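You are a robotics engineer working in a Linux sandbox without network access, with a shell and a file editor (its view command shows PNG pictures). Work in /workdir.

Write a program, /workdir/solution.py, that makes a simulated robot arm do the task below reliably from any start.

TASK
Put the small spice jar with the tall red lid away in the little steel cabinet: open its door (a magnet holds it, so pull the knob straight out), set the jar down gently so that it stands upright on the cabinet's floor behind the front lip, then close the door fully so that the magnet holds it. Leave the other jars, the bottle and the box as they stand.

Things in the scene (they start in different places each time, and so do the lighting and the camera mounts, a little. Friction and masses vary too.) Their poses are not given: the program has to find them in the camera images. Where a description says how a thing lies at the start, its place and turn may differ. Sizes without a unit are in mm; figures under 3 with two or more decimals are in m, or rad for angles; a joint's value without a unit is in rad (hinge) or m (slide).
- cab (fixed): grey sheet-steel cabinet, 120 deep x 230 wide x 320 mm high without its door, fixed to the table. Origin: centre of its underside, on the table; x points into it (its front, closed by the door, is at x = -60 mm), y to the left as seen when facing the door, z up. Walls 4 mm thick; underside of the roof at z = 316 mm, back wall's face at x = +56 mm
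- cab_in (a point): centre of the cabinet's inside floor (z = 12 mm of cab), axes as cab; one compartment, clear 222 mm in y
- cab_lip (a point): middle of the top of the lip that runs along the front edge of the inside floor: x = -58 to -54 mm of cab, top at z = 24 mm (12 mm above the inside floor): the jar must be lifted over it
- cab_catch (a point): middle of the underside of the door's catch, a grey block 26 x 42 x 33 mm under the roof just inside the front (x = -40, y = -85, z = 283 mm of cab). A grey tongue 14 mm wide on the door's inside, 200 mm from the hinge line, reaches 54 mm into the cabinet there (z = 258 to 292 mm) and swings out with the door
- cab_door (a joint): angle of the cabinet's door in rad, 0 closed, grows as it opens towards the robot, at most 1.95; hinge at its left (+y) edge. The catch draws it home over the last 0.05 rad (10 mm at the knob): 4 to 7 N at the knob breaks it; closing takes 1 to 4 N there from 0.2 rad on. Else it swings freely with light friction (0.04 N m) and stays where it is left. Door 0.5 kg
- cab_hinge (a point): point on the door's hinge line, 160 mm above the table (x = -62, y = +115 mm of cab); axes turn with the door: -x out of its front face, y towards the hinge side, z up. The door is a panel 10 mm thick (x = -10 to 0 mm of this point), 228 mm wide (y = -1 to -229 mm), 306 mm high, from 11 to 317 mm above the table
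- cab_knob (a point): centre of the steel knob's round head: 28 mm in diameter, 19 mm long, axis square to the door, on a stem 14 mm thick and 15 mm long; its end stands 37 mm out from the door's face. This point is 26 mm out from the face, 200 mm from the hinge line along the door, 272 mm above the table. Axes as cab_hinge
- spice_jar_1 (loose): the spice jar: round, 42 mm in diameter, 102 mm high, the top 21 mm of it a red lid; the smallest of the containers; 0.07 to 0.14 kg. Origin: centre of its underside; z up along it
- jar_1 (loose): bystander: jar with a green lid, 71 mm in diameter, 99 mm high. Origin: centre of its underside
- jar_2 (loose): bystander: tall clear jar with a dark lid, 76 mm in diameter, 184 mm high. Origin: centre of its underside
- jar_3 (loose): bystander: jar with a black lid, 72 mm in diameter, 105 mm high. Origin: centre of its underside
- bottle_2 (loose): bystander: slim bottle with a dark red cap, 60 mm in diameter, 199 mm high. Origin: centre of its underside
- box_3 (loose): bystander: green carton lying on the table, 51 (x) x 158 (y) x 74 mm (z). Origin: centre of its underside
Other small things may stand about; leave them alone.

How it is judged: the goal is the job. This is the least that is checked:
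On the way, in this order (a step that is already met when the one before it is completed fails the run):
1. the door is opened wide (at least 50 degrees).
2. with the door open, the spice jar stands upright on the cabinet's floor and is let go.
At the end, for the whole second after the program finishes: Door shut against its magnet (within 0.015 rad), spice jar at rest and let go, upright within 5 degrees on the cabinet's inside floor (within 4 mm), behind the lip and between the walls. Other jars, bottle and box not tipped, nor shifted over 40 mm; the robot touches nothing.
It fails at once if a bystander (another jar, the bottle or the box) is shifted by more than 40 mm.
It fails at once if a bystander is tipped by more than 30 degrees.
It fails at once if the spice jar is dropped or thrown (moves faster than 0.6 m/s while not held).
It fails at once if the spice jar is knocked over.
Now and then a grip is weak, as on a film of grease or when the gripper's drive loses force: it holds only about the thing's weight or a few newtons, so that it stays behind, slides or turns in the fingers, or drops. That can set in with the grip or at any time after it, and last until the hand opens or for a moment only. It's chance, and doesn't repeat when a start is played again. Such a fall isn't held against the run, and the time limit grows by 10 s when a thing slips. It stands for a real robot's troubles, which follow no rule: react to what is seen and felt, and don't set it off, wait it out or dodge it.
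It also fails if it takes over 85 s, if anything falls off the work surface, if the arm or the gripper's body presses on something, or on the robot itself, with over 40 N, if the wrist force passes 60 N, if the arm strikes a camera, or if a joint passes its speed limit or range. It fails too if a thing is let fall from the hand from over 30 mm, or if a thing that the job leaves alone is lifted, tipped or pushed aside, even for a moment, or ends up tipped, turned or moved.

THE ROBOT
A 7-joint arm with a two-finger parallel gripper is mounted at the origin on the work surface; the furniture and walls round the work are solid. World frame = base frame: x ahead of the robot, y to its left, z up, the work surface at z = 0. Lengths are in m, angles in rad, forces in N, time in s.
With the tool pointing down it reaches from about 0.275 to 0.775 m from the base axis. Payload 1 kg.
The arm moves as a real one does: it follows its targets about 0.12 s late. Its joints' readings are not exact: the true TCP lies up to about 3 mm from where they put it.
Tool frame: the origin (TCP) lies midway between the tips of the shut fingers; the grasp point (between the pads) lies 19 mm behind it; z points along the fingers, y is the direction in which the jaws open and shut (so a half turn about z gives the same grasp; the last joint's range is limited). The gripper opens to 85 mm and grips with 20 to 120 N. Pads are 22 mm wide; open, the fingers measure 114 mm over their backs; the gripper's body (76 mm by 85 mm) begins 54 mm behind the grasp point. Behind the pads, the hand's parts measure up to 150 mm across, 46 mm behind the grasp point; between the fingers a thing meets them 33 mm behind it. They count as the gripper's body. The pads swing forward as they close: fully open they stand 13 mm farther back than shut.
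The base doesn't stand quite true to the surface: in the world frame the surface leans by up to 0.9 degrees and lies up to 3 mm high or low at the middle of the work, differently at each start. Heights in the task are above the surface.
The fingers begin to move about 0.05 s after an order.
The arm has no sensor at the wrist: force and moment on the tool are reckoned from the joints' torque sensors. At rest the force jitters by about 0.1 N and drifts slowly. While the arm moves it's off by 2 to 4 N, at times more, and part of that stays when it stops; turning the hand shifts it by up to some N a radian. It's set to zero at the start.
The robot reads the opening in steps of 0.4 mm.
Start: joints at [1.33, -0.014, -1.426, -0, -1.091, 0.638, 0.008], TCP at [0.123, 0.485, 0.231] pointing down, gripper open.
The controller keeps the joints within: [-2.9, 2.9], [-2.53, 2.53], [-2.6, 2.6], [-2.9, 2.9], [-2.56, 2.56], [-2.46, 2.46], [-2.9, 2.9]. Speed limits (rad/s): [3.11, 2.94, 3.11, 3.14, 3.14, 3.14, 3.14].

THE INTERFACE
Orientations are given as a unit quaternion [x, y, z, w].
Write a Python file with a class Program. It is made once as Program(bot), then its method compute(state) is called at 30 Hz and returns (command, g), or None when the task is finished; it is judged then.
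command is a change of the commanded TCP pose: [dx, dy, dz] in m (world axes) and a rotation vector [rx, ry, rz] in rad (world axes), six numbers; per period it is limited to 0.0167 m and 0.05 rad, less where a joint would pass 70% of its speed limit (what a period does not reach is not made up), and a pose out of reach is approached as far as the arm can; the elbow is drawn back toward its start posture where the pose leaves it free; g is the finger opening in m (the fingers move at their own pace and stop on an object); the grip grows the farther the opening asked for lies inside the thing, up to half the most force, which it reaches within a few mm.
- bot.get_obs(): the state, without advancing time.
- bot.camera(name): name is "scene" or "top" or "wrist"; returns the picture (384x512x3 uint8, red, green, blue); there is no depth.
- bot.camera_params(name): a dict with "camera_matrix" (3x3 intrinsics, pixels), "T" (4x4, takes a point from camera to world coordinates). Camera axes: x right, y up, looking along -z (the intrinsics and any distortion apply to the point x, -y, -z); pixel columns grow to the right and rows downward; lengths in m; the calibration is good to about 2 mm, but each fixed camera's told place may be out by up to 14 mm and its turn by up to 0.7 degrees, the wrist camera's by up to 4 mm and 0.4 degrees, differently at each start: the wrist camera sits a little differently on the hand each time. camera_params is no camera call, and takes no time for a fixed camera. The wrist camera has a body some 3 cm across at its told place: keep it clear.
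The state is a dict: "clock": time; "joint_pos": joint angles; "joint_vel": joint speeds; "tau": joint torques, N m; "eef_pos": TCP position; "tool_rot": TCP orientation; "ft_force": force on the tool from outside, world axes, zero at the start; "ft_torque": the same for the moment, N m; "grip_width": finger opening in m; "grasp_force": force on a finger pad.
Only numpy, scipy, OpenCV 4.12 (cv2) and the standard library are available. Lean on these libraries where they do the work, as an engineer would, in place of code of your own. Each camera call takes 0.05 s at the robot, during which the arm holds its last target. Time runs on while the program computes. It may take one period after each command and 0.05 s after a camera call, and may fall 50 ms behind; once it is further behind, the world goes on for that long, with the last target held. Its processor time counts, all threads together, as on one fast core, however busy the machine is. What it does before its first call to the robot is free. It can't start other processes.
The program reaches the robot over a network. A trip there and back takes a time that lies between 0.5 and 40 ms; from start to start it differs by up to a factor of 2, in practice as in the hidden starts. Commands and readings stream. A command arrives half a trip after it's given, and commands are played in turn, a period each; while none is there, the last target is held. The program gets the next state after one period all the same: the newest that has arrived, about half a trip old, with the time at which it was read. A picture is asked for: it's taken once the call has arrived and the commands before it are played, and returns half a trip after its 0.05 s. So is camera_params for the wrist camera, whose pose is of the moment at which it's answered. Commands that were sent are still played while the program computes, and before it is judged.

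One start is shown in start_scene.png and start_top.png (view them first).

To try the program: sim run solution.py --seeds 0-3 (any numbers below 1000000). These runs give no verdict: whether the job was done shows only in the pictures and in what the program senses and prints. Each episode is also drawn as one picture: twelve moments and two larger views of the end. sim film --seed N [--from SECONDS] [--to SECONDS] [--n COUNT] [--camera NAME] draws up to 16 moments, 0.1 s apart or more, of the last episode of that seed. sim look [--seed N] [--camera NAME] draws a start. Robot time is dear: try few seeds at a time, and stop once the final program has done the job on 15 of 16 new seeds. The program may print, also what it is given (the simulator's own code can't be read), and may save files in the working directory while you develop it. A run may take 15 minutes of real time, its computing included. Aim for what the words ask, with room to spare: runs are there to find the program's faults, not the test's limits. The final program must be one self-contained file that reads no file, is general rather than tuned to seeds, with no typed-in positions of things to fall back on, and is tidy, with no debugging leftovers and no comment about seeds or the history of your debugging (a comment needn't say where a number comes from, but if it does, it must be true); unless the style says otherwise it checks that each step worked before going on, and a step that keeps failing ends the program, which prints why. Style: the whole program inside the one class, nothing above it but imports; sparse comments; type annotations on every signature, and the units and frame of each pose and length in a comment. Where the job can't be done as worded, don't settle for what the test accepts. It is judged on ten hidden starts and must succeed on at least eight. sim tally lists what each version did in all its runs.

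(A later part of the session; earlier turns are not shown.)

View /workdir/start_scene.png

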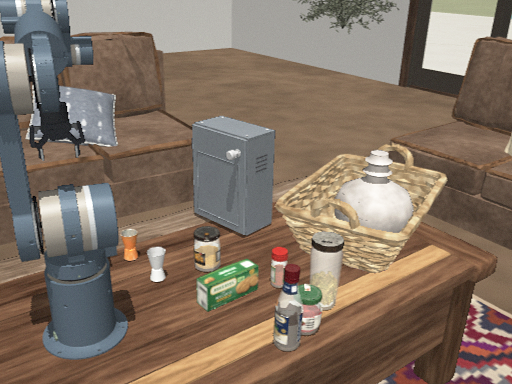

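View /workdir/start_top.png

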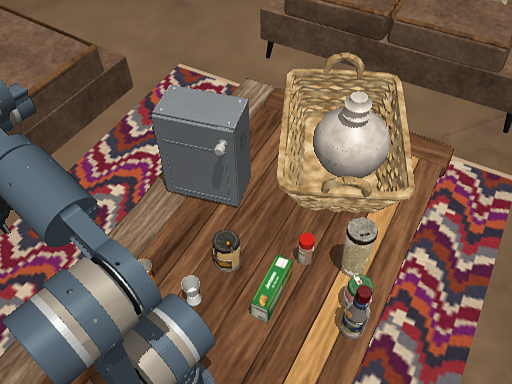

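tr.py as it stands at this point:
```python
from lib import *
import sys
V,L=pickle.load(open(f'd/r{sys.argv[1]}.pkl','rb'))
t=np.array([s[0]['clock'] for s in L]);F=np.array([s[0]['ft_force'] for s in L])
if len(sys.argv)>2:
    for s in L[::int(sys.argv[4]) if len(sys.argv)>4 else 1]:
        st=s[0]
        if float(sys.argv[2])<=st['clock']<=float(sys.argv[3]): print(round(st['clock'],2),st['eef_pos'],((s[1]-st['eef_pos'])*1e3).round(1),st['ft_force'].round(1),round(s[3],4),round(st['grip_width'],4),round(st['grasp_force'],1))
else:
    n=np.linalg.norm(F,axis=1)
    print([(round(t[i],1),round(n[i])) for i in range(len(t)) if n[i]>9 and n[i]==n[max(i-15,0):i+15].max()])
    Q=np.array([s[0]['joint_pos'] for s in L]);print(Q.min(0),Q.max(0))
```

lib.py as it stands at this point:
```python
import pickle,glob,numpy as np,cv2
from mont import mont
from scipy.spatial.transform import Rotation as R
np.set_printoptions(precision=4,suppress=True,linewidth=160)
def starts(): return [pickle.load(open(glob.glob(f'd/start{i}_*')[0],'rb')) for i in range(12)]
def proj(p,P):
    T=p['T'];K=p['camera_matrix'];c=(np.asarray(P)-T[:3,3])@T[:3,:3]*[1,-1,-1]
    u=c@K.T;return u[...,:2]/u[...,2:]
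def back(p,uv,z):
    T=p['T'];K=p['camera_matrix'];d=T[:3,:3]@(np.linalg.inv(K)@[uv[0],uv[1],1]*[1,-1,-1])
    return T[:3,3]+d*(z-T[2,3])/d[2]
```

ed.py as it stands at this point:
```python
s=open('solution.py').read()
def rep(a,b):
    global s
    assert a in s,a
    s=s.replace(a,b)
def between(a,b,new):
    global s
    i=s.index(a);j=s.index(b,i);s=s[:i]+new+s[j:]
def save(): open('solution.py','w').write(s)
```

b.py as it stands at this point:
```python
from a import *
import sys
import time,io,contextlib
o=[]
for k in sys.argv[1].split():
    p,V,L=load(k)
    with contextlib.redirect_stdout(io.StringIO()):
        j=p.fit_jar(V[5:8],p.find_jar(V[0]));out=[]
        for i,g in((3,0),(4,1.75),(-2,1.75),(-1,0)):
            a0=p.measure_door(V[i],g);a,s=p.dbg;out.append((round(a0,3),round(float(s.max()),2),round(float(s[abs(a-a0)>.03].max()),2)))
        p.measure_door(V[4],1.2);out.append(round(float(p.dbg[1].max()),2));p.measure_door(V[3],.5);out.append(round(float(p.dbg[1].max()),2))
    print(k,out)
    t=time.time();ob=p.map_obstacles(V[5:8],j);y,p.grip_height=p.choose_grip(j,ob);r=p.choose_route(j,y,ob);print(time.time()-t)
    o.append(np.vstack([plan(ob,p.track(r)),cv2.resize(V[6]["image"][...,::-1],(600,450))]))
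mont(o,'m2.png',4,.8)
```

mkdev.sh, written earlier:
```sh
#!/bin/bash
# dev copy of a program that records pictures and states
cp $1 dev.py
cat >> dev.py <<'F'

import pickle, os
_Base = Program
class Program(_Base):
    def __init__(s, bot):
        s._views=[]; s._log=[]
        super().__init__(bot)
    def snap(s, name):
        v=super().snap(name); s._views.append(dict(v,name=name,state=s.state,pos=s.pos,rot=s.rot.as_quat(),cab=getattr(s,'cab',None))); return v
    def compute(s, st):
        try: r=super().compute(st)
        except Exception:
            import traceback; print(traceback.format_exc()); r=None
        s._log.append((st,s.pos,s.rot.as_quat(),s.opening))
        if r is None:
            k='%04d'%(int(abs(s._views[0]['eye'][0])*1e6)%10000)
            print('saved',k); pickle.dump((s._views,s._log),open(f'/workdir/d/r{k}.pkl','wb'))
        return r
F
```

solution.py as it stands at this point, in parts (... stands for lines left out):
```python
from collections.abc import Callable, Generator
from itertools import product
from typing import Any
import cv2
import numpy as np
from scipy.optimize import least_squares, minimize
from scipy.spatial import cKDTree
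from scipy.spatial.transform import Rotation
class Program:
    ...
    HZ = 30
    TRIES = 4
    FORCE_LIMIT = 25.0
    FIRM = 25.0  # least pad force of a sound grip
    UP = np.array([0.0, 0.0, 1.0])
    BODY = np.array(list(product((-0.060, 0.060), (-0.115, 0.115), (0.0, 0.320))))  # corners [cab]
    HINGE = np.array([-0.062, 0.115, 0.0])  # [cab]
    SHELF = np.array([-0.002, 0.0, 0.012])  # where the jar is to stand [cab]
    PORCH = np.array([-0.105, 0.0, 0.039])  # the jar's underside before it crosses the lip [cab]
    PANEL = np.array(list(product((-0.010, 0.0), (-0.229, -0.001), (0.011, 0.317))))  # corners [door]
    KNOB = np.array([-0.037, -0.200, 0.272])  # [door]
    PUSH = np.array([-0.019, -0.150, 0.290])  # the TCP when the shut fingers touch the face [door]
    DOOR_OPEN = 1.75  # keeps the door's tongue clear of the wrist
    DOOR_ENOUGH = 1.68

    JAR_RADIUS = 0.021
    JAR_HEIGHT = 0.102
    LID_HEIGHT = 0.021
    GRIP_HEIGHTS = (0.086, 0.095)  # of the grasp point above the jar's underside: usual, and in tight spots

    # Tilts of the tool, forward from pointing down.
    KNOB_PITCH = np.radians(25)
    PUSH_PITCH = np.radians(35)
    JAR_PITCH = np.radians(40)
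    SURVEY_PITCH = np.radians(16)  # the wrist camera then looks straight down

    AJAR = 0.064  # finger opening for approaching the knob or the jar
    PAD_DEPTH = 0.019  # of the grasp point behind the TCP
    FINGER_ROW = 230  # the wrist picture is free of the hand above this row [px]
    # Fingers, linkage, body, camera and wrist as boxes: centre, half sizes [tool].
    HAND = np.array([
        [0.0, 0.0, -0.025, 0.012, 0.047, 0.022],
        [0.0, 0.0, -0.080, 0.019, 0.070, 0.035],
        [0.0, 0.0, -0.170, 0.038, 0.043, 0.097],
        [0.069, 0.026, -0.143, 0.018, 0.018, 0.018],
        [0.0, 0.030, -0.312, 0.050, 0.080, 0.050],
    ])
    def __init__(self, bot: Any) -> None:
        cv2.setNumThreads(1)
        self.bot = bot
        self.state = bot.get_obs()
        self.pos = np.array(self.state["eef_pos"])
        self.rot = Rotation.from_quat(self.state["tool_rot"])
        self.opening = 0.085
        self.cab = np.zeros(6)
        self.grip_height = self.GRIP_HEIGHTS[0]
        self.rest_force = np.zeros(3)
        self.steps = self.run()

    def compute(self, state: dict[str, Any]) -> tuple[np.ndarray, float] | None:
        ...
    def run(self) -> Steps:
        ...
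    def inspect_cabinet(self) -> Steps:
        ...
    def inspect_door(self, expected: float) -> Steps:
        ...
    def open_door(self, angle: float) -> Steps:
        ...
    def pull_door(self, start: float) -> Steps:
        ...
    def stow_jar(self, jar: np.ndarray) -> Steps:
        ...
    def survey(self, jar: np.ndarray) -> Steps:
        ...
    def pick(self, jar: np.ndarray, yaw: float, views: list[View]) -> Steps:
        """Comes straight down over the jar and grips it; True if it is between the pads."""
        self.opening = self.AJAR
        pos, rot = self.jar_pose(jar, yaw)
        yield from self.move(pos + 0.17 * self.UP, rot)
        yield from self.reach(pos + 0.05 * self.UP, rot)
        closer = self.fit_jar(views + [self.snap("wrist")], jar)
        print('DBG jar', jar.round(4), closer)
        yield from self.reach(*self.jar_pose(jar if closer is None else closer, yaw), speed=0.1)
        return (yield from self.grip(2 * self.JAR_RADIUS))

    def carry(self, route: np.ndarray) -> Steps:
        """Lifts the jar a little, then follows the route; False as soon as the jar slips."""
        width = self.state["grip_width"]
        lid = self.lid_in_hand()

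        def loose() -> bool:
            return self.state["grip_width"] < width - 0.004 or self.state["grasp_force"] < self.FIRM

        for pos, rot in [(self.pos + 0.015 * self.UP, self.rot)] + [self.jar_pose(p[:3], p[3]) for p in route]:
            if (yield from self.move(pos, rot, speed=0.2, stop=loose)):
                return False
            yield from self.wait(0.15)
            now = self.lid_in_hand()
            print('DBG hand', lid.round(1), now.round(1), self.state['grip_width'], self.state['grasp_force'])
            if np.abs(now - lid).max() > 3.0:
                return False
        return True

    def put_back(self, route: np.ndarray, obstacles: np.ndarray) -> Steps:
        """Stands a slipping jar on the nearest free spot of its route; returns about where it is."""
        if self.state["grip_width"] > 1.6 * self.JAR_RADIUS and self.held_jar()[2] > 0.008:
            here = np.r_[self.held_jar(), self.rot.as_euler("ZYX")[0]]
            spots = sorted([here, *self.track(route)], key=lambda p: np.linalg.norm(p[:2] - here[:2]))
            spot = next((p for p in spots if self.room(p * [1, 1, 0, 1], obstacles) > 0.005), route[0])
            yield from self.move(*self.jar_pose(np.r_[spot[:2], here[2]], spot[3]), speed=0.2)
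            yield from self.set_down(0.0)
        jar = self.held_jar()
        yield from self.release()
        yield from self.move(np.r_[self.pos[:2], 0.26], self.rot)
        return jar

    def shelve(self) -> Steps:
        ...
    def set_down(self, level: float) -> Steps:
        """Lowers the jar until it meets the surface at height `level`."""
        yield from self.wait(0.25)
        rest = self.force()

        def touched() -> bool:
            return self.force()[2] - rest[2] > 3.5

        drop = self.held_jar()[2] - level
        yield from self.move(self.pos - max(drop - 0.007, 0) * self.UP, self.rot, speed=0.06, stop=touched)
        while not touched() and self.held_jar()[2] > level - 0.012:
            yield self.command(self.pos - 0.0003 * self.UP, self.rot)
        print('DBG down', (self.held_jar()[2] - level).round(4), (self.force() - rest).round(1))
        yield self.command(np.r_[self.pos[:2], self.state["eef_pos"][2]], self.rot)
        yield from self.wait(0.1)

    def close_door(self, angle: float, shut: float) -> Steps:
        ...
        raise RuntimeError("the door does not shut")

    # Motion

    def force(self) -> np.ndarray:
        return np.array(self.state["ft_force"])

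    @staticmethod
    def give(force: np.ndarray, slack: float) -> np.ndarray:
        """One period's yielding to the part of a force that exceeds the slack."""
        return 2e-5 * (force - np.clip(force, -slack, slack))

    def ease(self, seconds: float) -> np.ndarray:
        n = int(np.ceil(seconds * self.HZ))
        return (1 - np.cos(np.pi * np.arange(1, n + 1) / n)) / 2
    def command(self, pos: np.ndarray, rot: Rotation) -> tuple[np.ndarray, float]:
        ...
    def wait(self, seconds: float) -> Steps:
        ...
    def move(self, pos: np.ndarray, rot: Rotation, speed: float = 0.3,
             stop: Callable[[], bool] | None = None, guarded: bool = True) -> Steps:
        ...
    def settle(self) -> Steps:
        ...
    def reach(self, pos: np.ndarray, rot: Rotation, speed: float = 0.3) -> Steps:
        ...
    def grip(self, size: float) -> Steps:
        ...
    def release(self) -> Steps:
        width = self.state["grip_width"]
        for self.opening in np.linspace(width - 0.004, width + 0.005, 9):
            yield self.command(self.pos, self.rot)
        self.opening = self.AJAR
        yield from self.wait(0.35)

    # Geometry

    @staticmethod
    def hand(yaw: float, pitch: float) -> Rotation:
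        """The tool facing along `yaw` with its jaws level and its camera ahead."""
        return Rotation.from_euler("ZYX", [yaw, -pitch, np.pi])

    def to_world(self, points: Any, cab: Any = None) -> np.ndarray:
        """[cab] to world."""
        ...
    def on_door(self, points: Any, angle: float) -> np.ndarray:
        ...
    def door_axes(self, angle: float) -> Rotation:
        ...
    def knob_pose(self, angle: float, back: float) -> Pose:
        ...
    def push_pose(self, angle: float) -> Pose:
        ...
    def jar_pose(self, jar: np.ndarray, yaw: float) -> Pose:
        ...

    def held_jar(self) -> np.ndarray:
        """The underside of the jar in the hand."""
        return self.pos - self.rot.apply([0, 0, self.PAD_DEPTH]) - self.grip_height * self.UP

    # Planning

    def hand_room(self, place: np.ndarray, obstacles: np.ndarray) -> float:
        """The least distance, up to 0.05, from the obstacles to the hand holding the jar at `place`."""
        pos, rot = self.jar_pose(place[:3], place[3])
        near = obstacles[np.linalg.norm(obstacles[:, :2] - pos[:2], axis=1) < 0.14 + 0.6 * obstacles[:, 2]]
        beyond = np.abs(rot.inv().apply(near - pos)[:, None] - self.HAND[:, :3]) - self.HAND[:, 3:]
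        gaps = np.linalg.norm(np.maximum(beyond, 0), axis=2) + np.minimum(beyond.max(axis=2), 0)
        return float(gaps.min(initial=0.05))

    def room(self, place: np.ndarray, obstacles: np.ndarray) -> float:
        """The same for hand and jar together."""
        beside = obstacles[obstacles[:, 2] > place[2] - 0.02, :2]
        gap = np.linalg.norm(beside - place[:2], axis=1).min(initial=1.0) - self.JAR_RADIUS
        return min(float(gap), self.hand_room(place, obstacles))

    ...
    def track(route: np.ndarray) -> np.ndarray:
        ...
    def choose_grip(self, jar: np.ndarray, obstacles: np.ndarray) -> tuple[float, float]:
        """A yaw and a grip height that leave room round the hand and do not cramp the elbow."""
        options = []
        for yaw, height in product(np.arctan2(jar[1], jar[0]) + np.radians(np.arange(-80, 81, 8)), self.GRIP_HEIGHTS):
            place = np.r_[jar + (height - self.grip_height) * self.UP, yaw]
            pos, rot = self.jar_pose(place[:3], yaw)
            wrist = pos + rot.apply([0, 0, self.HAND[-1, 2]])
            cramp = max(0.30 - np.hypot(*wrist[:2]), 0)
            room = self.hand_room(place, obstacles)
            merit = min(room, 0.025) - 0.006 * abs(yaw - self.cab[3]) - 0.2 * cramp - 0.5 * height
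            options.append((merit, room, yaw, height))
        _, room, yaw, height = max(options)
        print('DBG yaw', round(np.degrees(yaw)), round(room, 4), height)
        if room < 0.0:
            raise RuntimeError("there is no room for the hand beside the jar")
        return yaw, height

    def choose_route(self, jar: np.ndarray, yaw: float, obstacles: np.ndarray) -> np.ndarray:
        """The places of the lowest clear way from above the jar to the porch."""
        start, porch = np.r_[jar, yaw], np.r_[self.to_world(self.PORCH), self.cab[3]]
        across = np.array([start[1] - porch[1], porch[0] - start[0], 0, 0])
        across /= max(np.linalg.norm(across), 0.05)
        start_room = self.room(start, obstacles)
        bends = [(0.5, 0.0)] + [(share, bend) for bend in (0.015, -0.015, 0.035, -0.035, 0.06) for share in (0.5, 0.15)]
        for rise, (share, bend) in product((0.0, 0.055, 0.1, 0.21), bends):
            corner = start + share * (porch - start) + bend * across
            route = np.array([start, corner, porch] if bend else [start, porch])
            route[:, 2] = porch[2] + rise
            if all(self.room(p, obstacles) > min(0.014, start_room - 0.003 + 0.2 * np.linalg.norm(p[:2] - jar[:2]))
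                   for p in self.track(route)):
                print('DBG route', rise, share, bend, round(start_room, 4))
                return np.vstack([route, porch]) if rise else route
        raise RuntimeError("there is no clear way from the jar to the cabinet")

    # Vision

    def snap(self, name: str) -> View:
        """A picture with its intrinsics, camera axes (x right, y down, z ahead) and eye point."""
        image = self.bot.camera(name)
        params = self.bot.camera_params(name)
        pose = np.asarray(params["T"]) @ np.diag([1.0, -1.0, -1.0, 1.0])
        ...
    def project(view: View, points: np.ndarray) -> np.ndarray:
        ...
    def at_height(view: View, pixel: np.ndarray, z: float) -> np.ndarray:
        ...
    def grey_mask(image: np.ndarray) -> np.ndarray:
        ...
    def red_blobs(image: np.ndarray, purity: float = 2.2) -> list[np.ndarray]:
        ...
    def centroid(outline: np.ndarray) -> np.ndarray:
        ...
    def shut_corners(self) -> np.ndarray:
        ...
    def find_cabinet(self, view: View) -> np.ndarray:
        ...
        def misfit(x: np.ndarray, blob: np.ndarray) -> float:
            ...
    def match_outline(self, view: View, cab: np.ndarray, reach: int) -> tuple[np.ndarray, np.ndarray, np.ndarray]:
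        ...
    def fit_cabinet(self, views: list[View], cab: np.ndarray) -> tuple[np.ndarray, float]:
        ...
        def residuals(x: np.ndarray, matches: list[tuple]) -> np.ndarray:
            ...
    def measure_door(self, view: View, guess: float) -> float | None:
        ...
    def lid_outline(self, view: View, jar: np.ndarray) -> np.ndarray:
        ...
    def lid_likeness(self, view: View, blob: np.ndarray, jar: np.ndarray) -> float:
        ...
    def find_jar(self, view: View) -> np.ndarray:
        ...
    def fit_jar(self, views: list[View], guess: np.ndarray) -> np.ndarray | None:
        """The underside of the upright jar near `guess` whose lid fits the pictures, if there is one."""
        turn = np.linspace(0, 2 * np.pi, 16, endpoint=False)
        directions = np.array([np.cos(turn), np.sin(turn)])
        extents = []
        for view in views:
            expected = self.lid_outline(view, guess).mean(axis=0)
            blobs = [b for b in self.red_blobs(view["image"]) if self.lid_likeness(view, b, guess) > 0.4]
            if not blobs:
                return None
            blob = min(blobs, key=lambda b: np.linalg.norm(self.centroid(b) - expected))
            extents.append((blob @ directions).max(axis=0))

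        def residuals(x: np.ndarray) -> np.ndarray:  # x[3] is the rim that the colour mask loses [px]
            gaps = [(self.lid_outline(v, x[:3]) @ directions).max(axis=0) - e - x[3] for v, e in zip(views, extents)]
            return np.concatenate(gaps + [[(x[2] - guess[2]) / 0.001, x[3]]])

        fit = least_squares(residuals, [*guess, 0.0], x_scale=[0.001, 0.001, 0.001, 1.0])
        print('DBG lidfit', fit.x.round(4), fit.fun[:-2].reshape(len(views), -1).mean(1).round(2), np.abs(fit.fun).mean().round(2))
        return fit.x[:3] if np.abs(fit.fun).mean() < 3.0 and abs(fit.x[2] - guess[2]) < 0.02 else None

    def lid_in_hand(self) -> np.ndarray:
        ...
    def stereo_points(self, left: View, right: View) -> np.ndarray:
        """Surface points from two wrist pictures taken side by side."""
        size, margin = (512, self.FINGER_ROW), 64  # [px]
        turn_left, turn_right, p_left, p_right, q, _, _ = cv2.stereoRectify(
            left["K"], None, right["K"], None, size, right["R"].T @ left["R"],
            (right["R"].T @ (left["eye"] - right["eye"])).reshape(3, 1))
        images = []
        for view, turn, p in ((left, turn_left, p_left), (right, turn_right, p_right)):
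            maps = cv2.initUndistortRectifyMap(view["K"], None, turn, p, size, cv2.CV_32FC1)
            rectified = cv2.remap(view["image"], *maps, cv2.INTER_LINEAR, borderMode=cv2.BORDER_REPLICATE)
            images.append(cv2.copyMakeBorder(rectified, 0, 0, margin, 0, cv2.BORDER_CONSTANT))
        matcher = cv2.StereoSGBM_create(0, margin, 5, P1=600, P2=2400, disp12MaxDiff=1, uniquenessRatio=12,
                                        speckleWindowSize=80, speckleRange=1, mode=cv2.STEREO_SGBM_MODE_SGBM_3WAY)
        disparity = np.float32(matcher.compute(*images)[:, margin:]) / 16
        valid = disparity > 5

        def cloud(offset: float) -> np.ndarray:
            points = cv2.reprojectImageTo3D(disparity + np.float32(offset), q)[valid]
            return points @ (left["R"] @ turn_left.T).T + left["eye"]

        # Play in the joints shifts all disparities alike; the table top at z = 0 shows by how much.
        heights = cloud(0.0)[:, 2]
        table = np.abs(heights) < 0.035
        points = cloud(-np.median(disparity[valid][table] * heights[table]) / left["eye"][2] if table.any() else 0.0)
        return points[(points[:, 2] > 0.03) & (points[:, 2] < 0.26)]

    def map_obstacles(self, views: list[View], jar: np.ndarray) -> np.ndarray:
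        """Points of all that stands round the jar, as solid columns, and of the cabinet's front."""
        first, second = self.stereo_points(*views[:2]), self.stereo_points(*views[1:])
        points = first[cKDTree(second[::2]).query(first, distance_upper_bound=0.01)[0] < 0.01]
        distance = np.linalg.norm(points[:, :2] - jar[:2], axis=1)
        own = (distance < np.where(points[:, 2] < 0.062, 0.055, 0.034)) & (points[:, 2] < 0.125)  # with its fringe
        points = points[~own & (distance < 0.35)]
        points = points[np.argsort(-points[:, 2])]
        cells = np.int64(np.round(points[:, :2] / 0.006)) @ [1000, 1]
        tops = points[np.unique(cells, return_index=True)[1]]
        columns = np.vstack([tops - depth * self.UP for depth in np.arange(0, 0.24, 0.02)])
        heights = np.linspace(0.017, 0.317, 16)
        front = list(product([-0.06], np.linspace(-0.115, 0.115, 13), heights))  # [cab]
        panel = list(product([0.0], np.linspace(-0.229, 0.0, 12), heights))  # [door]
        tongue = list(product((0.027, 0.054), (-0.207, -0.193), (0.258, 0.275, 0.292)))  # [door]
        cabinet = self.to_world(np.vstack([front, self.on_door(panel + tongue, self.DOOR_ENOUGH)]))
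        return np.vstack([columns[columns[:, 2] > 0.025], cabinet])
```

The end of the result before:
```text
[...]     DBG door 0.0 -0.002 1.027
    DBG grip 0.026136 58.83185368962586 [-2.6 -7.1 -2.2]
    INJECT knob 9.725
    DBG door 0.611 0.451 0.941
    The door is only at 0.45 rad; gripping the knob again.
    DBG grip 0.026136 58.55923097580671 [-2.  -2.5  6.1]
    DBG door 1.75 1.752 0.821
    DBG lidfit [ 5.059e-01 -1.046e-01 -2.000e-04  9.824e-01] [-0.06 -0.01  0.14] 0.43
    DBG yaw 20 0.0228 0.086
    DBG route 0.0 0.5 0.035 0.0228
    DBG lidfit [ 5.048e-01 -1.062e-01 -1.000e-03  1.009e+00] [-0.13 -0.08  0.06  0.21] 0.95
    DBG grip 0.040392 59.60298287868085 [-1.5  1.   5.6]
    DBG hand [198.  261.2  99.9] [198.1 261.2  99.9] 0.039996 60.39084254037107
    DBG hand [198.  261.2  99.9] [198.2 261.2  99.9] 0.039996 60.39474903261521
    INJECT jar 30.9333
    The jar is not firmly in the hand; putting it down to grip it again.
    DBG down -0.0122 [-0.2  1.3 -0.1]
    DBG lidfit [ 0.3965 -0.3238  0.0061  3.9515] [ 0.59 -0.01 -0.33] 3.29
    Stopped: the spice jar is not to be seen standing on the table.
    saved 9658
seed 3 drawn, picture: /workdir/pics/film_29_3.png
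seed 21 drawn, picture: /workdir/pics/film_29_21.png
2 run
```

```bash
cd /workdir; python3 tr.py 8697 25.4 28 2 | head -24; sim film --seed 21 --from 25.5 --to 28.5 --n 12; sim film --seed 3 --from 30.9 --to 33.9 --n 12; cat > c.py <<'E'
from lib import *
o=[]
for k in('8697','9658'):
    V,L=pickle.load(open(f'd/r{k}.pkl','rb'));o+=[v['image'][...,::-1] for v in V[-3:]]
mont(o,'m.png',3,1)
E
python3 c.py
```

View /workdir/m.png

```text
25.45 [0.5215 0.0357 0.1101] [ 4.1 20.1  1.1] [ 1.9 -2.1 -0.5] 0.03 0.0404 60.4
25.52 [0.5225 0.0444 0.1109] [ 4.2 22.2  0.3] [ 2.1 -1.6  0.3] 0.03 0.0404 60.4
25.58 [0.5235 0.0541 0.1113] [ 4.5 23.9 -0.2] [ 2.5 -1.6  0.1] 0.03 0.0404 60.4
25.65 [0.5241 0.0647 0.1112] [ 5.2 25.4 -0. ] [ 2.6 -1.4  1. ] 0.03 0.0408 31.6
25.72 [0.5248 0.0759 0.111 ] [ 4.5 14.1  0.2] [ 1.8 -1.5  0.7] 0.03 0.044 0.0
25.78 [0.5258 0.0865 0.1112] [3.5 3.6 0. ] [ 2.2 -0.4  0.4] 0.03 0.044 0.0
25.85 [0.5262 0.0925 0.1114] [ 3.1 -2.4 -0.2] [1.7 0.6 0.7] 0.03 0.044 0.0
25.92 [0.5268 0.0932 0.1115] [ 2.5 -3.1 -0.3] [ 1.8 -0.4  0.7] 0.03 0.0436 0.0
25.98 [0.5276 0.0925 0.1119] [ 1.7 -2.4 -0.8] [ 1.4 -0.5  1. ] 0.03 0.0345 0.0
26.05 [0.5282 0.092  0.1121] [ 1.1 -1.9 -2. ] [ 1.6 -0.6  1. ] 0.03 0.0301 0.0
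26.12 [0.5288 0.0914 0.1122] [ 0.5 -1.3 -3.9] [ 1.6 -0.3  1. ] 0.03 0.0301 0.0
26.18 [0.5296 0.0908 0.1121] [-0.3 -0.7 -6.4] [ 1.4 -0.3  1.1] 0.03 0.0301 0.0
26.25 [0.5306 0.0903 0.1117] [-1.3 -0.2 -9.3] [ 1.4 -0.6  1. ] 0.03 0.0301 0.0
26.32 [0.5319 0.0896 0.1108] [ -2.6   0.5 -12.1] [ 1.6 -0.9  1.7] 0.03 0.0301 0.0
26.38 [0.532  0.0891 0.1076] [ -2.7   1.  -12.7] [ 1.8 -1.   2.2] 0.03 0.0301 0.0
26.45 [0.531  0.0894 0.1026] [ -1.8   0.7 -11.7] [ 1.5 -1.6  1.5] 0.03 0.0301 0.0
26.52 [0.5301 0.0898 0.0973] [ -0.8   0.3 -10.1] [ 1.7 -1.2  1.5] 0.03 0.0301 0.0
26.58 [0.5295 0.0899 0.0925] [-0.2  0.2 -8.5] [ 1.7 -0.8  1.7] 0.03 0.0301 0.0
26.65 [0.5293 0.09   0.0884] [ 0.   0.1 -7. ] [ 1.9 -0.3  1.2] 0.03 0.0301 0.0
26.72 [0.5292 0.0901 0.085 ] [ 0.1 -0.  -5.5] [ 1.4 -0.5  1. ] 0.03 0.0301 0.0
26.78 [0.5292 0.0902 0.0822] [ 0.1 -0.1 -3.7] [ 2.3 -0.4  1.1] 0.03 0.0301 0.0
26.85 [0.5291 0.0902 0.0802] [ 0.2 -0.1 -2.1] [ 2.8 -0.2  1.2] 0.03 0.0301 0.0
26.92 [0.5291 0.0902 0.0791] [ 0.2 -0.2 -1.5] [ 2.8 -0.3  1.2] 0.03 0.0301 0.0
26.98 [0.5293 0.0903 0.0788] [-0.  -0.2 -1.8] [ 2.5 -0.3  1.3] 0.03 0.0301 0.0
picture: /workdir/pics/part_1_21.png
picture: /workdir/pics/part_2_3.png
```

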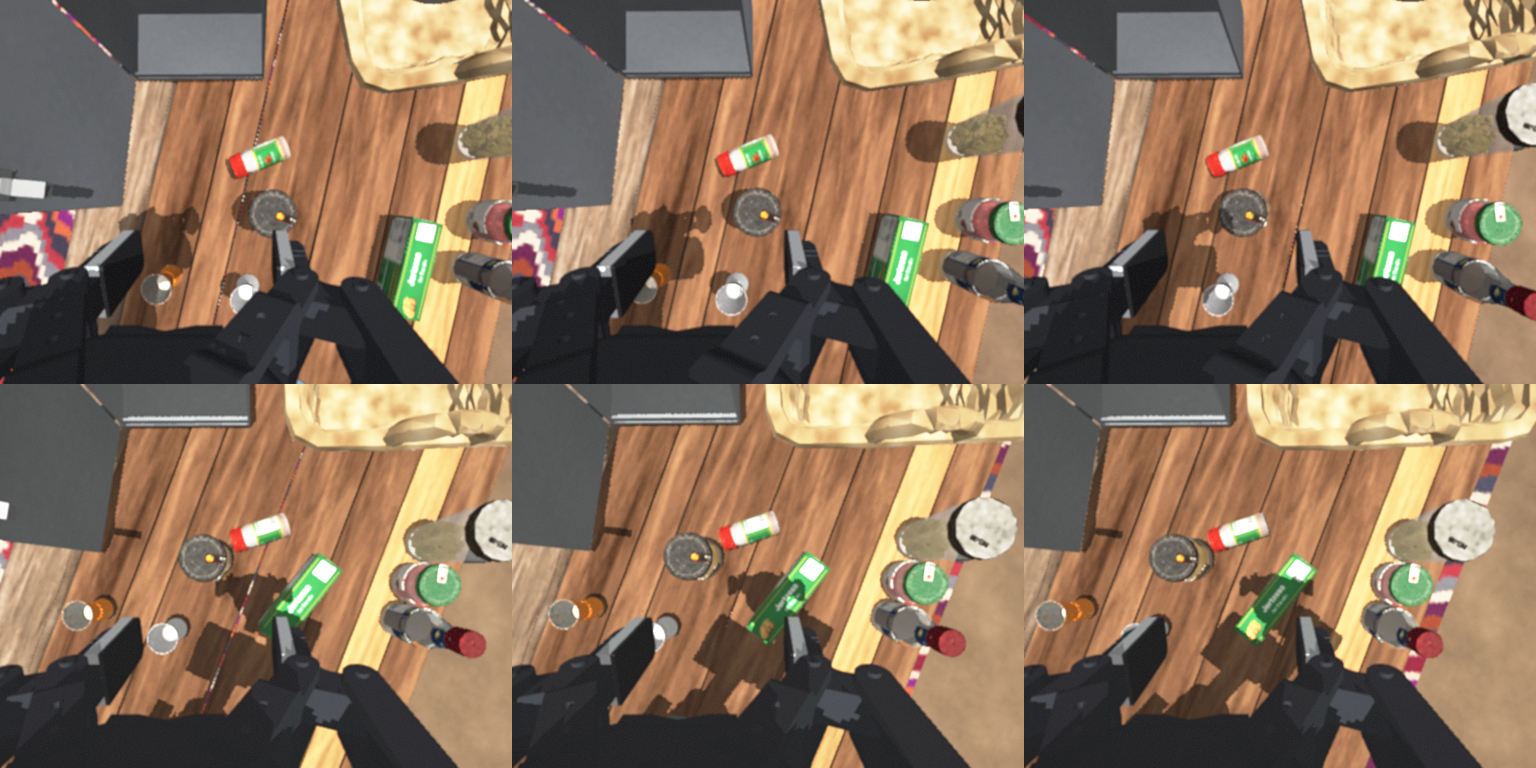

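```bash
cd /workdir; python3 - <<'E'
from ed import *
between("    def choose_route","    # Vision",'''    def choose_route(self, jar: np.ndarray, yaw: float, obstacles: np.ndarray) -> np.ndarray:
        """The places of the lowest clear way to the porch; the first is just above the jar's own."""
        start, end = np.r_[jar, yaw], np.r_[self.to_world(self.PORCH * [1, 1, 0]), self.cab[3]]
        up = np.r_[self.UP, 0]
        across = np.array([start[1] - end[1], end[0] - start[0], 0, 0])
        across /= max(np.linalg.norm(across), 0.05)
        start_room = self.room(start, obstacles)
        bends = [(0.5, 0.0)] + [(share, bend) for bend in (0.015, -0.015, 0.035, -0.035, 0.06) for share in (0.5, 0.15)]
        for lift, (share, bend) in product(self.LIFTS, bends):
            corner = start + share * (end - start) + bend * across
            way = np.array([start, corner, end] if bend else [start, end]) + lift * up
            if all(self.room(p, obstacles) > min(0.014, start_room - 0.003 + 0.2 * np.linalg.norm(p[:2] - jar[:2]))
                   for p in self.track(way)):
                print('DBG route', lift, share, bend, round(start_room, 4))
                route = np.vstack([start + self.LIFTS[0] * up, way, end + self.PORCH[2] * up])
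                return route[np.r_[True, np.diff(route, axis=0).any(axis=1)]]
        raise RuntimeError("there is no clear way from the jar to the cabinet")

''')
rep("    GRIP_HEIGHTS","    LIFTS = (0.018, 0.039, 0.095, 0.140, 0.250)  # carrying heights; a jar that slips low down stays upright\n    GRIP_HEIGHTS")
rep('''"""Lifts the jar a little, then follows the route; False as soon as the jar slips."""''','''"""Follows the route, looking at the lid at each stop; False as soon as the jar slips."""''')
rep("""        for pos, rot in [(self.pos + 0.015 * self.UP, self.rot)] + [self.jar_pose(p[:3], p[3]) for p in route]:
            if (yield from self.move(pos, rot, speed=0.2, stop=loose)):""","""        for place in route:
            if (yield from self.move(*self.jar_pose(place[:3], place[3]), speed=0.2, stop=loose)):""")
rep("""        yield from self.move(*self.jar_pose(jar if""" if False else """        yield from self.reach(*self.jar_pose(jar if closer is None else closer, yaw), speed=0.1)""","""        yield from self.reach(*self.jar_pose(jar if closer is None else closer, yaw), speed=0.1)""")
rep("""            yield from self.move(*self.jar_pose(np.r_[spot[:2], here[2]], spot[3]), speed=0.2)
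""","""            for height in (here[2], min(here[2], self.LIFTS[1])):
                yield from self.move(*self.jar_pose(np.r_[spot[:2], height], spot[3]), speed=0.2)
""")
rep("""        if self.state["grip_width"] > 1.6 * self.JAR_RADIUS and self""","""        if self.jar_between_pads() and self""")
rep("""            return self.force()[2] - rest[2] > 3.5
""","""            return self.force()[2] - rest[2] > 3.5 or not self.jar_between_pads()
""")
rep("speed=0.06, stop=touched","speed=0.035, stop=touched")
rep("""        width = self.state["grip_width"]
        lid = self.lid_in_hand()""","""        lid = self.lid_in_hand()""")
rep("""self.state["grip_width"] < width - 0.004 or self""","""not self.jar_between_pads() or self""")
rep("""    @staticmethod
    def give(""","""    def jar_between_pads(self) -> bool:
        return self.state["grip_width"] > 2 * self.JAR_RADIUS - 0.006

    @staticmethod
    def give(""")
rep("""        return fit.x[:3] if np.abs(fit.fun).mean() < 3.0 and abs(fit.x[2] - guess[2]) < 0.02 else None""",
"""        near = (np.abs(fit.x[:3] - guess) < [0.08, 0.08, 0.02]).all()
        return fit.x[:3] if near and np.abs(fit.fun).mean() < 3.0 else None""")
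rep("points[:, 2] > 0.03)","points[:, 2] > 0.025)")
rep("columns[:, 2] > 0.025]","columns[:, 2] > 0.02]")
save()
E
python3 b.py "8552 8914 9711 1094 8787 0334 7989 1995 3574 8846" 2>&1| grep -v '\['; cp dev.py olddev.py; ./mkdev.sh solution.py; sed -n '/^_Rec = Program/,$p' olddev.py > inj.txt; cat inj.txt >> dev.py;  sim run dev.py --seeds 21,3 | grep -v -e "DBG jar" | cut -c1-150
```

```text
DBG yaw 7 0.0106 0.095
DBG route 0.018 0.5 0.0 0.0106
0.15938830375671387
DBG yaw 74 0.0209 0.086
DBG route 0.095 0.5 0.015 0.0209
0.21757292747497559
DBG yaw 19 0.0239 0.086
DBG route 0.039 0.15 -0.035 0.0239
0.22466397285461426
DBG yaw 66 0.0167 0.086
DBG route 0.095 0.5 0.0 0.0167
0.2066338062286377
DBG yaw 7 0.0171 0.086
DBG route 0.018 0.5 0.0 0.0126
0.16377711296081543
DBG yaw 21 0.0206 0.086
DBG route 0.018 0.5 0.06 0.0206
0.3016073703765869
DBG yaw 19 0.0108 0.086
DBG route 0.018 0.15 0.06 0.0108
0.19878315925598145
DBG yaw -20 0.011 0.086
DBG route 0.018 0.5 0.0 0.0098
0.15464067459106445
DBG yaw -76 0.0219 0.086
DBG route 0.018 0.5 0.06 0.0219
0.2136058807373047
DBG yaw 15 0.0308 0.086
DBG route 0.018 0.5 0.015 0.0308
0.1830310821533203
seed 21: ran (56.78 s, 0.32 s of it while the program computed)
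  peaks (forces smoothed over 0.04 s; joint_speed as a share of its limit): {'wrist_N': 20.44, 'joint_speed': 0.44}
  printed:
    DBG cab [0.668  0.3085 0.     0.2296 0.     0.    ] [ 6.385e-01  2.856e-01  3.000e-04  2.328e-01 -7.400e-03  2.800e-03] 0.9411764705882353
    DBG door 0.0 0.0 1.363
    DBG grip 0.026136 58.98950977250934 [-1.9  6.  -3.3]
    INJECT knob 9.4167
    DBG door 1.75 1.68 1.088
    DBG lidfit [5.083e-01 2.200e-03 2.000e-04 5.309e-01] [ 0.06  0.08 -0.11] 0.39
    DBG yaw 16 0.0319 0.086
    DBG route 0.018 0.5 0.0 0.0319
    DBG lidfit [0.5059 0.0017 0.0019 0.5161] [ 0.12  0.13 -0.06 -0.15] 1.03
    DBG grip 0.040392 60.12287735939026 [ 0.1 -1.2  1.6]
    DBG hand [195.9 261.8 101.2] [195.8 261.8 101.2] 0.040392 60.36206245422363
    INJECT jar 24.9917
    The jar is not firmly in the hand; putting it down to grip it again.
    DBG down 0.0138 [-0.5  1.7  4.1]
    DBG lidfit [5.135e-01 7.390e-02 2.000e-04 5.336e-01] [ 0.01  0.03 -0.01] 0.41
    DBG yaw 8 0.0265 0.086
    DBG route 0.018 0.5 0.0 0.0265
    DBG lidfit [0.511  0.0735 0.0018 0.5896] [-0.01  0.01 -0.03  0.07] 1.0
    DBG grip 0.040392 59.8233962059021 [-1.4  1.2  3.8]
    DBG hand [196.2 260.9 100.8] [196.1 260.9 100.9] 0.040392 60.372809171676636
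    DBG hand [196.2 260.9 100.8] [196.2 261.2 100.5] 0.040392 60.42193293571472
    DBG hand [196.2 260.9 100.8] [196.1 261.4 100.2] 0.040392 60.41260242462158
    DBG down -0.0035 [-0.9 -0.9  3.9]
    DBG lidfit [0.6356 0.2854 0.0118 1.8033] [0.11] 0.4
    DBG placed [-0.001   0.0001 -0.0004]
    DBG door 1.68 1.682 1.123
    DBG push -0.02200000000000009 [-9.8  0.9  5.3]
    DBG door 0.0 0.002 1.34
    Done: the jar stands in the cabinet and the door is shut.
    saved 8697
seed 3: ran (37.35 s, 0.28 s of it while the program computed)
  peaks (forces smoothed over 0.04 s; joint_speed as a share of its limit): {'wrist_N': 22.31, 'joint_speed': 0.64}
  printed:
    DBG cab [0.6345 0.2313 0.     0.3867 0.     0.    ] [ 0.6397  0.2406  0.0025  0.3771  0.004  -0.0204] 0.935064935064935
    DBG door 0.0 -0.002 1.027
    DBG grip 0.026136 58.83185368962586 [-2.6 -7.1 -2.2]
    INJECT knob 9.725
    DBG door 0.611 0.451 0.941
    The door is only at 0.45 rad; gripping the knob again.
    DBG grip 0.026136 58.55923097580671 [-2.  -2.5  6.1]
    DBG door 1.75 1.752 0.821
    DBG lidfit [ 5.059e-01 -1.046e-01 -2.000e-04  9.824e-01] [-0.06 -0.01  0.14] 0.43
    DBG yaw 20 0.0227 0.086
    DBG route 0.039 0.5 0.035 0.0227
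    DBG lidfit [ 5.0490e-01 -1.0620e-01 -1.0000e-03  1.0085e+00] [-0.13 -0.08  0.06  0.21] 0.95
    DBG grip 0.040392 59.60509247450304 [-1.5  1.   5.6]
    DBG hand [198.  261.2  99.9] [198.1 261.3 100. ] 0.039996 60.38735369287963
    DBG hand [198.  261.2  99.9] [198.2 261.2  99.8] 0.039996 60.404771164934346
    INJECT jar 31.025
    The jar is not firmly in the hand; putting it down to grip it again.
    DBG down 0.039 [0. 0. 0.]
    DBG lidfit [ 0.3957 -0.071   0.3529 59.2333] [ 5.17 -0.51 -0.95] 50.07
    Stopped: the spice jar is not to be seen standing on the table.
    saved 9658
seed 3 drawn, picture: /workdir/pics/film_31_3.png
seed 21 drawn, picture: /workdir/pics/film_31_21.png
2 run
```

```bash
cd /workdir; python3 - <<'E'
from ed import *
rep("for lift, (share, bend) in product(self.LIFTS, bends):","for lift, twist, (share, bend) in product(self.LIFTS, (0.0, 0.6, -0.6), bends):")
rep("share * (end - start) + bend * across\n","share * (end - start) + bend * across + [0, 0, 0, twist]\n")
rep("if bend else [start, end]","if bend or twist else [start, end]")
rep("lift, share, bend, round","lift, twist, share, bend, round")
save()
E
python3 b.py "8552 8914 9711 1094 8787 0334 7989 1995 3574 8846" 2>&1| grep -v '\['
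```

```text
DBG yaw 7 0.0106 0.095
DBG route 0.018 0.0 0.5 0.0 0.0106
0.29718947410583496
DBG yaw 74 0.0209 0.086
DBG route 0.095 0.0 0.5 0.015 0.0209
0.3820819854736328
DBG yaw 19 0.0239 0.086
DBG route 0.039 0.0 0.15 -0.035 0.0239
0.31128787994384766
DBG yaw 66 0.0167 0.086
DBG route 0.095 0.0 0.5 0.0 0.0167
0.2430582046508789
DBG yaw 7 0.0171 0.086
DBG route 0.018 0.0 0.5 0.0 0.0126
0.1590113639831543
DBG yaw 21 0.0206 0.086
DBG route 0.018 0.0 0.5 0.06 0.0206
0.22034811973571777
DBG yaw 19 0.0108 0.086
DBG route 0.018 0.0 0.15 0.06 0.0108
0.18680691719055176
DBG yaw -20 0.011 0.086
DBG route 0.018 0.0 0.5 0.0 0.0098
0.14621210098266602
DBG yaw -76 0.0219 0.086
DBG route 0.018 0.0 0.5 0.06 0.0219
0.20975661277770996
DBG yaw 15 0.0308 0.086
DBG route 0.018 0.0 0.5 0.015 0.0308
0.1653144359588623
```

```bash
cd /workdir; python3 - <<'E'
from ed import *
rep("for lift, twist, (share, bend) in product(self.LIFTS, (0.0, 0.6, -0.6), bends):","for lift, (share, bend) in product(self.LIFTS, bends):")
rep(" + [0, 0, 0, twist]\n","\n")
rep("if bend or twist else","if bend else")
rep("lift, twist, share, bend, round","lift, share, bend, round")
rep("""    def hand_room(self, place: np.ndarray, obstacles: np.ndarray) -> float:
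        \"\"\"The least distance, up to 0.05, from the obstacles to the hand holding the jar at `place`.\"\"\"
""","""    def hand_room(self, place: np.ndarray, obstacles: np.ndarray, opening: float) -> float:
        \"\"\"The least distance, up to 0.05, from the obstacles to the hand round the jar at `place`.\"\"\"
        halves = self.HAND[:, 3:].copy()
        halves[:2, 1] += (opening - self.AJAR) * np.array([0.5, 0.25])
""")
rep("- self.HAND[:, :3]) - self.HAND[:, 3:]","- self.HAND[:, :3]) - halves")
rep("def room(self, place: np.ndarray, obstacles: np.ndarray) -> float:","def room(self, place: np.ndarray, obstacles: np.ndarray, opening: float = 2 * JAR_RADIUS) -> float:")
rep("min(float(gap), self.hand_room(place, obstacles))","min(float(gap), self.hand_room(place, obstacles, opening))")
rep("room = self.hand_room(place, obstacles)","room = self.hand_room(place, obstacles, self.AJAR)")
rep("self.room(p * [1, 1, 0, 1], obstacles) > 0.005","self.room(p * [1, 1, 0, 1], obstacles, self.AJAR) > 0.005")
rep("as boxes: centre, half sizes [tool].","as boxes, with the fingers ajar: centre, half sizes [tool].")
save()
E
python3 b.py "8552 8914 9711 1094 8787 0334 7989 1995 3574 8846" 2>&1| grep route; sed -n 60,330p solution.py
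```

```text
DBG route 0.018 0.5 0.0 0.0106
DBG route 0.095 0.5 0.0 0.0237
DBG route 0.039 0.15 -0.035 0.0239
DBG route 0.095 0.5 0.0 0.0211
DBG route 0.018 0.5 0.0 0.0126
DBG route 0.018 0.5 0.06 0.0214
DBG route 0.018 0.15 0.06 0.0134
DBG route 0.018 0.5 0.0 0.0098
DBG route 0.018 0.5 0.035 0.0262
DBG route 0.018 0.5 0.0 0.0308
        [0.0, 0.0, -0.170, 0.038, 0.043, 0.097],
        [0.069, 0.026, -0.143, 0.018, 0.018, 0.018],
        [0.0, 0.030, -0.312, 0.050, 0.080, 0.050],
    ])

    def __init__(self, bot: Any) -> None:
        cv2.setNumThreads(1)
        self.bot = bot
        self.state = bot.get_obs()
        self.pos = np.array(self.state["eef_pos"])
        self.rot = Rotation.from_quat(self.state["tool_rot"])
        self.opening = 0.085
        self.cab = np.zeros(6)
        self.grip_height = self.GRIP_HEIGHTS[0]
        self.rest_force = np.zeros(3)
        self.steps = self.run()

    def compute(self, state: dict[str, Any]) -> tuple[np.ndarray, float] | None:
        self.state = state
        try:
            return next(self.steps, None)
        except RuntimeError as reason:
            print(f"Stopped: {reason}.")
            return None

    # The job

    def run(self) -> Steps:
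        overview = self.snap("top")
        self.cab = self.find_cabinet(overview)
        jar = self.find_jar(overview)
        yield from self.inspect_cabinet()
        shut = yield from self.inspect_door(0.0)
        angle = yield from self.open_door(shut)
        yield from self.stow_jar(jar)
        yield from self.close_door(angle, shut)
        print("Done: the jar stands in the cabinet and the door is shut.")

    def inspect_cabinet(self) -> Steps:
        """Refines the cabinet's pose with the wrist camera."""
        yield from self.move(self.pos + 0.15 * self.UP, self.rot)
        views = []
        for spot in ([-0.21, -0.01, 0.38], [-0.19, -0.09, 0.37], [-0.23, -0.05, 0.40]):  # TCP [cab]
            yield from self.reach(self.to_world(spot), self.hand(self.cab[3], self.JAR_PITCH))
            views.append(self.snap("wrist"))
            if len(views) > 1:
                cab, agreement = self.fit_cabinet(views[-2:], self.cab)
                print('DBG cab', self.cab.round(4), cab.round(4), agreement)
                if agreement > 0.6:
                    self.cab = cab
                    return
        raise RuntimeError("the wrist pictures do not match the cabinet's outline")

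    def inspect_door(self, expected: float) -> Steps:
        """Hovers above the knob and returns the door's angle."""
        self.opening = self.AJAR
        expected = float(np.clip(expected, 0.0, self.DOOR_OPEN))
        for guess in [expected] + sorted((0.3, 0.95, 1.6), key=lambda a: abs(a - expected)):
            yield from self.reach(*self.knob_pose(guess, 0.11))
            angle = self.measure_door(self.snap("wrist"), guess)
            if angle is not None:
                return angle
        raise RuntimeError("the door and its knob are not to be seen")

    def open_door(self, angle: float) -> Steps:
        """Pulls the door open from the given angle and returns the angle it is left at."""
        for _ in range(self.TRIES):
            yield from self.move(*self.knob_pose(angle, 0.11))
            yield from self.move(*self.knob_pose(angle, 0.02))
            yield from self.reach(*self.knob_pose(angle, 0.0))
            if (yield from self.grip(0.028)):
                angle = yield from self.pull_door(angle)
            yield from self.release()
            yield from self.move(self.pos - self.rot.apply([0, 0, 0.05]), self.rot)
            angle = yield from self.inspect_door(angle)
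            if angle > self.DOOR_ENOUGH:
                return angle
            print(f"The door is only at {angle:.2f} rad; gripping the knob again.")
        raise RuntimeError("the door does not open")

    def pull_door(self, start: float) -> Steps:
        """Leads the knob round the hinge; returns the door's likely angle."""
        free = max(start, 0.1)
        angles = np.r_[start + (free - start) * self.ease(0.7 if free > start else 0.1),
                       free + (self.DOOR_OPEN - free) * self.ease(1.0 + 1.6 * (self.DOOR_OPEN - free))]
        shift = self.door_axes(start).inv().apply(self.pos - self.knob_pose(start, 0.0)[0])  # [door]
        for angle in angles:
            if self.state["grip_width"] < 0.021:
                return max(start, angle - 0.15)
            axes = self.door_axes(angle)
            shift += self.give(axes.inv().apply(self.force() - self.rest_force), 4.0) * [0, 1, 1]
            pos, rot = self.knob_pose(angle, 0.0)
            yield self.command(pos + axes.apply(shift), rot)
            if np.linalg.norm(self.force() - self.rest_force) > 1.5 * self.FORCE_LIMIT:
                return angle
        yield from self.wait(0.2)
        return self.DOOR_OPEN

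    def stow_jar(self, jar: np.ndarray) -> Steps:
        """Brings the jar, whose underside is at about `jar`, onto the cabinet's floor."""
        for _ in range(self.TRIES):
            jar, views = yield from self.survey(jar)
            obstacles = self.map_obstacles(views, jar)
            yaw, self.grip_height = self.choose_grip(jar, obstacles)
            route = self.choose_route(jar, yaw, obstacles)
            if (yield from self.pick(jar, yaw, views)) and (yield from self.carry(route)):
                yield from self.shelve()
                return
            print("The jar is not firmly in the hand; putting it down to grip it again.")
            jar = yield from self.put_back(route, obstacles)
        raise RuntimeError("the jar keeps slipping")

    def survey(self, jar: np.ndarray) -> Steps:
        """Looks down on the jar from three places in a row; returns its underside and the pictures."""
        views = []
        for side in (0.09, 0.05, 0.01):
            offset = self.door_axes(0.0).apply([-0.13, side, 0.39])
            yield from self.reach(jar * [1, 1, 0] + offset, self.hand(self.cab[3], self.SURVEY_PITCH))
            views.append(self.snap("wrist"))
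        jar = self.fit_jar(views, jar * [1, 1, 0])
        if jar is None:
            raise RuntimeError("the spice jar is not to be seen standing on the table")
        return jar, views

    def pick(self, jar: np.ndarray, yaw: float, views: list[View]) -> Steps:
        """Comes straight down over the jar and grips it; True if it is between the pads."""
        self.opening = self.AJAR
        pos, rot = self.jar_pose(jar, yaw)
        yield from self.move(pos + 0.17 * self.UP, rot)
        yield from self.reach(pos + 0.05 * self.UP, rot)
        closer = self.fit_jar(views + [self.snap("wrist")], jar)
        print('DBG jar', jar.round(4), closer)
        yield from self.reach(*self.jar_pose(jar if closer is None else closer, yaw), speed=0.1)
        return (yield from self.grip(2 * self.JAR_RADIUS))

    def carry(self, route: np.ndarray) -> Steps:
        """Follows the route, looking at the lid at each stop; False as soon as the jar slips."""
        lid = self.lid_in_hand()

        def loose() -> bool:
            return not self.jar_between_pads() or self.state["grasp_force"] < self.FIRM

        for place in route:
            if (yield from self.move(*self.jar_pose(place[:3], place[3]), speed=0.2, stop=loose)):
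                return False
            yield from self.wait(0.15)
            now = self.lid_in_hand()
            print('DBG hand', lid.round(1), now.round(1), self.state['grip_width'], self.state['grasp_force'])
            if np.abs(now - lid).max() > 3.0:
                return False
        return True

    def put_back(self, route: np.ndarray, obstacles: np.ndarray) -> Steps:
        """Stands a slipping jar on the nearest free spot of its route; returns about where it is."""
        if self.jar_between_pads() and self.held_jar()[2] > 0.008:
            here = np.r_[self.held_jar(), self.rot.as_euler("ZYX")[0]]
            spots = sorted([here, *self.track(route)], key=lambda p: np.linalg.norm(p[:2] - here[:2]))
            spot = next((p for p in spots if self.room(p * [1, 1, 0, 1], obstacles, self.AJAR) > 0.005), route[0])
            for height in (here[2], min(here[2], self.LIFTS[1])):
                yield from self.move(*self.jar_pose(np.r_[spot[:2], height], spot[3]), speed=0.2)
            yield from self.set_down(0.0)
        jar = self.held_jar()
        yield from self.release()
        yield from self.move(np.r_[self.pos[:2], 0.26], self.rot)
        return jar

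    def shelve(self) -> Steps:
        """Takes the jar from the porch over the lip, sets it down and checks that it stands."""
        shelf = self.to_world(self.SHELF)
        yield from self.settle()
        yield from self.move(*self.jar_pose(self.to_world([*self.SHELF[:2], self.PORCH[2]]), self.cab[3]), speed=0.14)
        yield from self.set_down(shelf[2])
        yield from self.release()
        yield from self.reach(*self.jar_pose(self.to_world(self.PORCH), self.cab[3]), speed=0.15)
        jar = self.fit_jar([self.snap("wrist")], shelf)
        print('DBG placed', None if jar is None else (jar - shelf).round(4))
        if jar is None or np.linalg.norm(jar - shelf) > 0.03:
            raise RuntimeError("the jar does not stand where it was set down")
        yield from self.move(self.to_world([-0.14, 0.0, 0.37]), self.rot)

    def set_down(self, level: float) -> Steps:
        """Lowers the jar until it meets the surface at height `level`."""
        yield from self.wait(0.25)
        rest = self.force()

        def touched() -> bool:
            return self.force()[2] - rest[2] > 3.5 or not self.jar_between_pads()

        drop = self.held_jar()[2] - level
        yield from self.move(self.pos - max(drop - 0.007, 0) * self.UP, self.rot, speed=0.035, stop=touched)
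        while not touched() and self.held_jar()[2] > level - 0.012:
            yield self.command(self.pos - 0.0003 * self.UP, self.rot)
        print('DBG down', (self.held_jar()[2] - level).round(4), (self.force() - rest).round(1))
        yield self.command(np.r_[self.pos[:2], self.state["eef_pos"][2]], self.rot)
        yield from self.wait(0.1)

    def close_door(self, angle: float, shut: float) -> Steps:
        """Pushes the door home with the shut fingers; `shut` is the angle first measured."""
        angle = yield from self.inspect_door(angle)
        for _ in range(self.TRIES):
            self.opening = 0.004
            yield from self.reach(*self.push_pose(angle + 0.1))
            rest = self.force()
            for a in angle + 0.1 - (angle + 0.02) * self.ease(1.0 + 1.6 * angle):
                yield self.command(*self.push_pose(a))
                if np.linalg.norm(self.force() - rest) > self.FORCE_LIMIT:
                    break
            else:
                yield from self.wait(0.1)
                rest = self.force()
                for a in np.arange(0.08, -0.05, -0.003):
                    yield self.command(*self.push_pose(a))
                    if self.door_axes(0.0).inv().apply(rest - self.force())[0] > 6.0:
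                        break
            print('DBG push', a, (self.force() - rest).round(1))
            yield self.command(*self.push_pose(a + 0.025))
            yield from self.move(self.pos - self.rot.apply([0, 0, 0.04]), self.rot, guarded=False)
            angle = yield from self.inspect_door(a)
            if abs(angle - shut) < 0.008:
                return
            print(f"The door is still {angle - shut:.3f} rad open; pushing it again.")
        raise RuntimeError("the door does not shut")

    # Motion

    def force(self) -> np.ndarray:
        return np.array(self.state["ft_force"])

    def jar_between_pads(self) -> bool:
        return self.state["grip_width"] > 2 * self.JAR_RADIUS - 0.006

    @staticmethod
    def give(force: np.ndarray, slack: float) -> np.ndarray:
        """One period's yielding to the part of a force that exceeds the slack."""
        return 2e-5 * (force - np.clip(force, -slack, slack))

    def ease(self, seconds: float) -> np.ndarray:
        n = int(np.ceil(seconds * self.HZ))
        return (1 - np.cos(np.pi * np.arange(1, n + 1) / n)) / 2

    def command(self, pos: np.ndarray, rot: Rotation) -> tuple[np.ndarray, float]:
        change = np.r_[pos - self.pos, (rot * self.rot.inv()).as_rotvec()]
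        self.pos, self.rot = np.array(pos), rot
        return change, self.opening

    def wait(self, seconds: float) -> Steps:
        for _ in range(round(seconds * self.HZ)):
            yield self.command(self.pos, self.rot)

    def move(self, pos: np.ndarray, rot: Rotation, speed: float = 0.3,
             stop: Callable[[], bool] | None = None, guarded: bool = True) -> Steps:
        """Moves straight, at up to `speed` m/s and 1 rad/s; True if `stop` cut the move short."""
        pos0, rot0, force0 = self.pos, self.rot, self.force()
        turn = (rot * rot0.inv()).as_rotvec()
        length, angle = np.linalg.norm(pos - pos0), np.linalg.norm(turn)
        seconds = max(np.pi / 2 * max(length / speed, angle), 2.2 * np.sqrt(length), np.sqrt(angle), 0.03)
        for share in self.ease(seconds):
            if stop is not None and stop():
                return True
            if guarded and np.linalg.norm(self.force() - force0) > self.FORCE_LIMIT:
                raise RuntimeError("the hand ran into something")
            yield self.command(pos0 + share * (pos - pos0), Rotation.from_rotvec(share * turn) * rot0)
        return False

    def settle(self) -> Steps:
        """Waits for the arm to rest, and makes up what the controller has left out."""
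        pos, rot = self.pos, self.rot
        for _ in range(self.TRIES):
            yield from self.wait(0.2)
            for _ in range(12):
                if np.abs(self.state["joint_vel"]).max() < 0.02:
```

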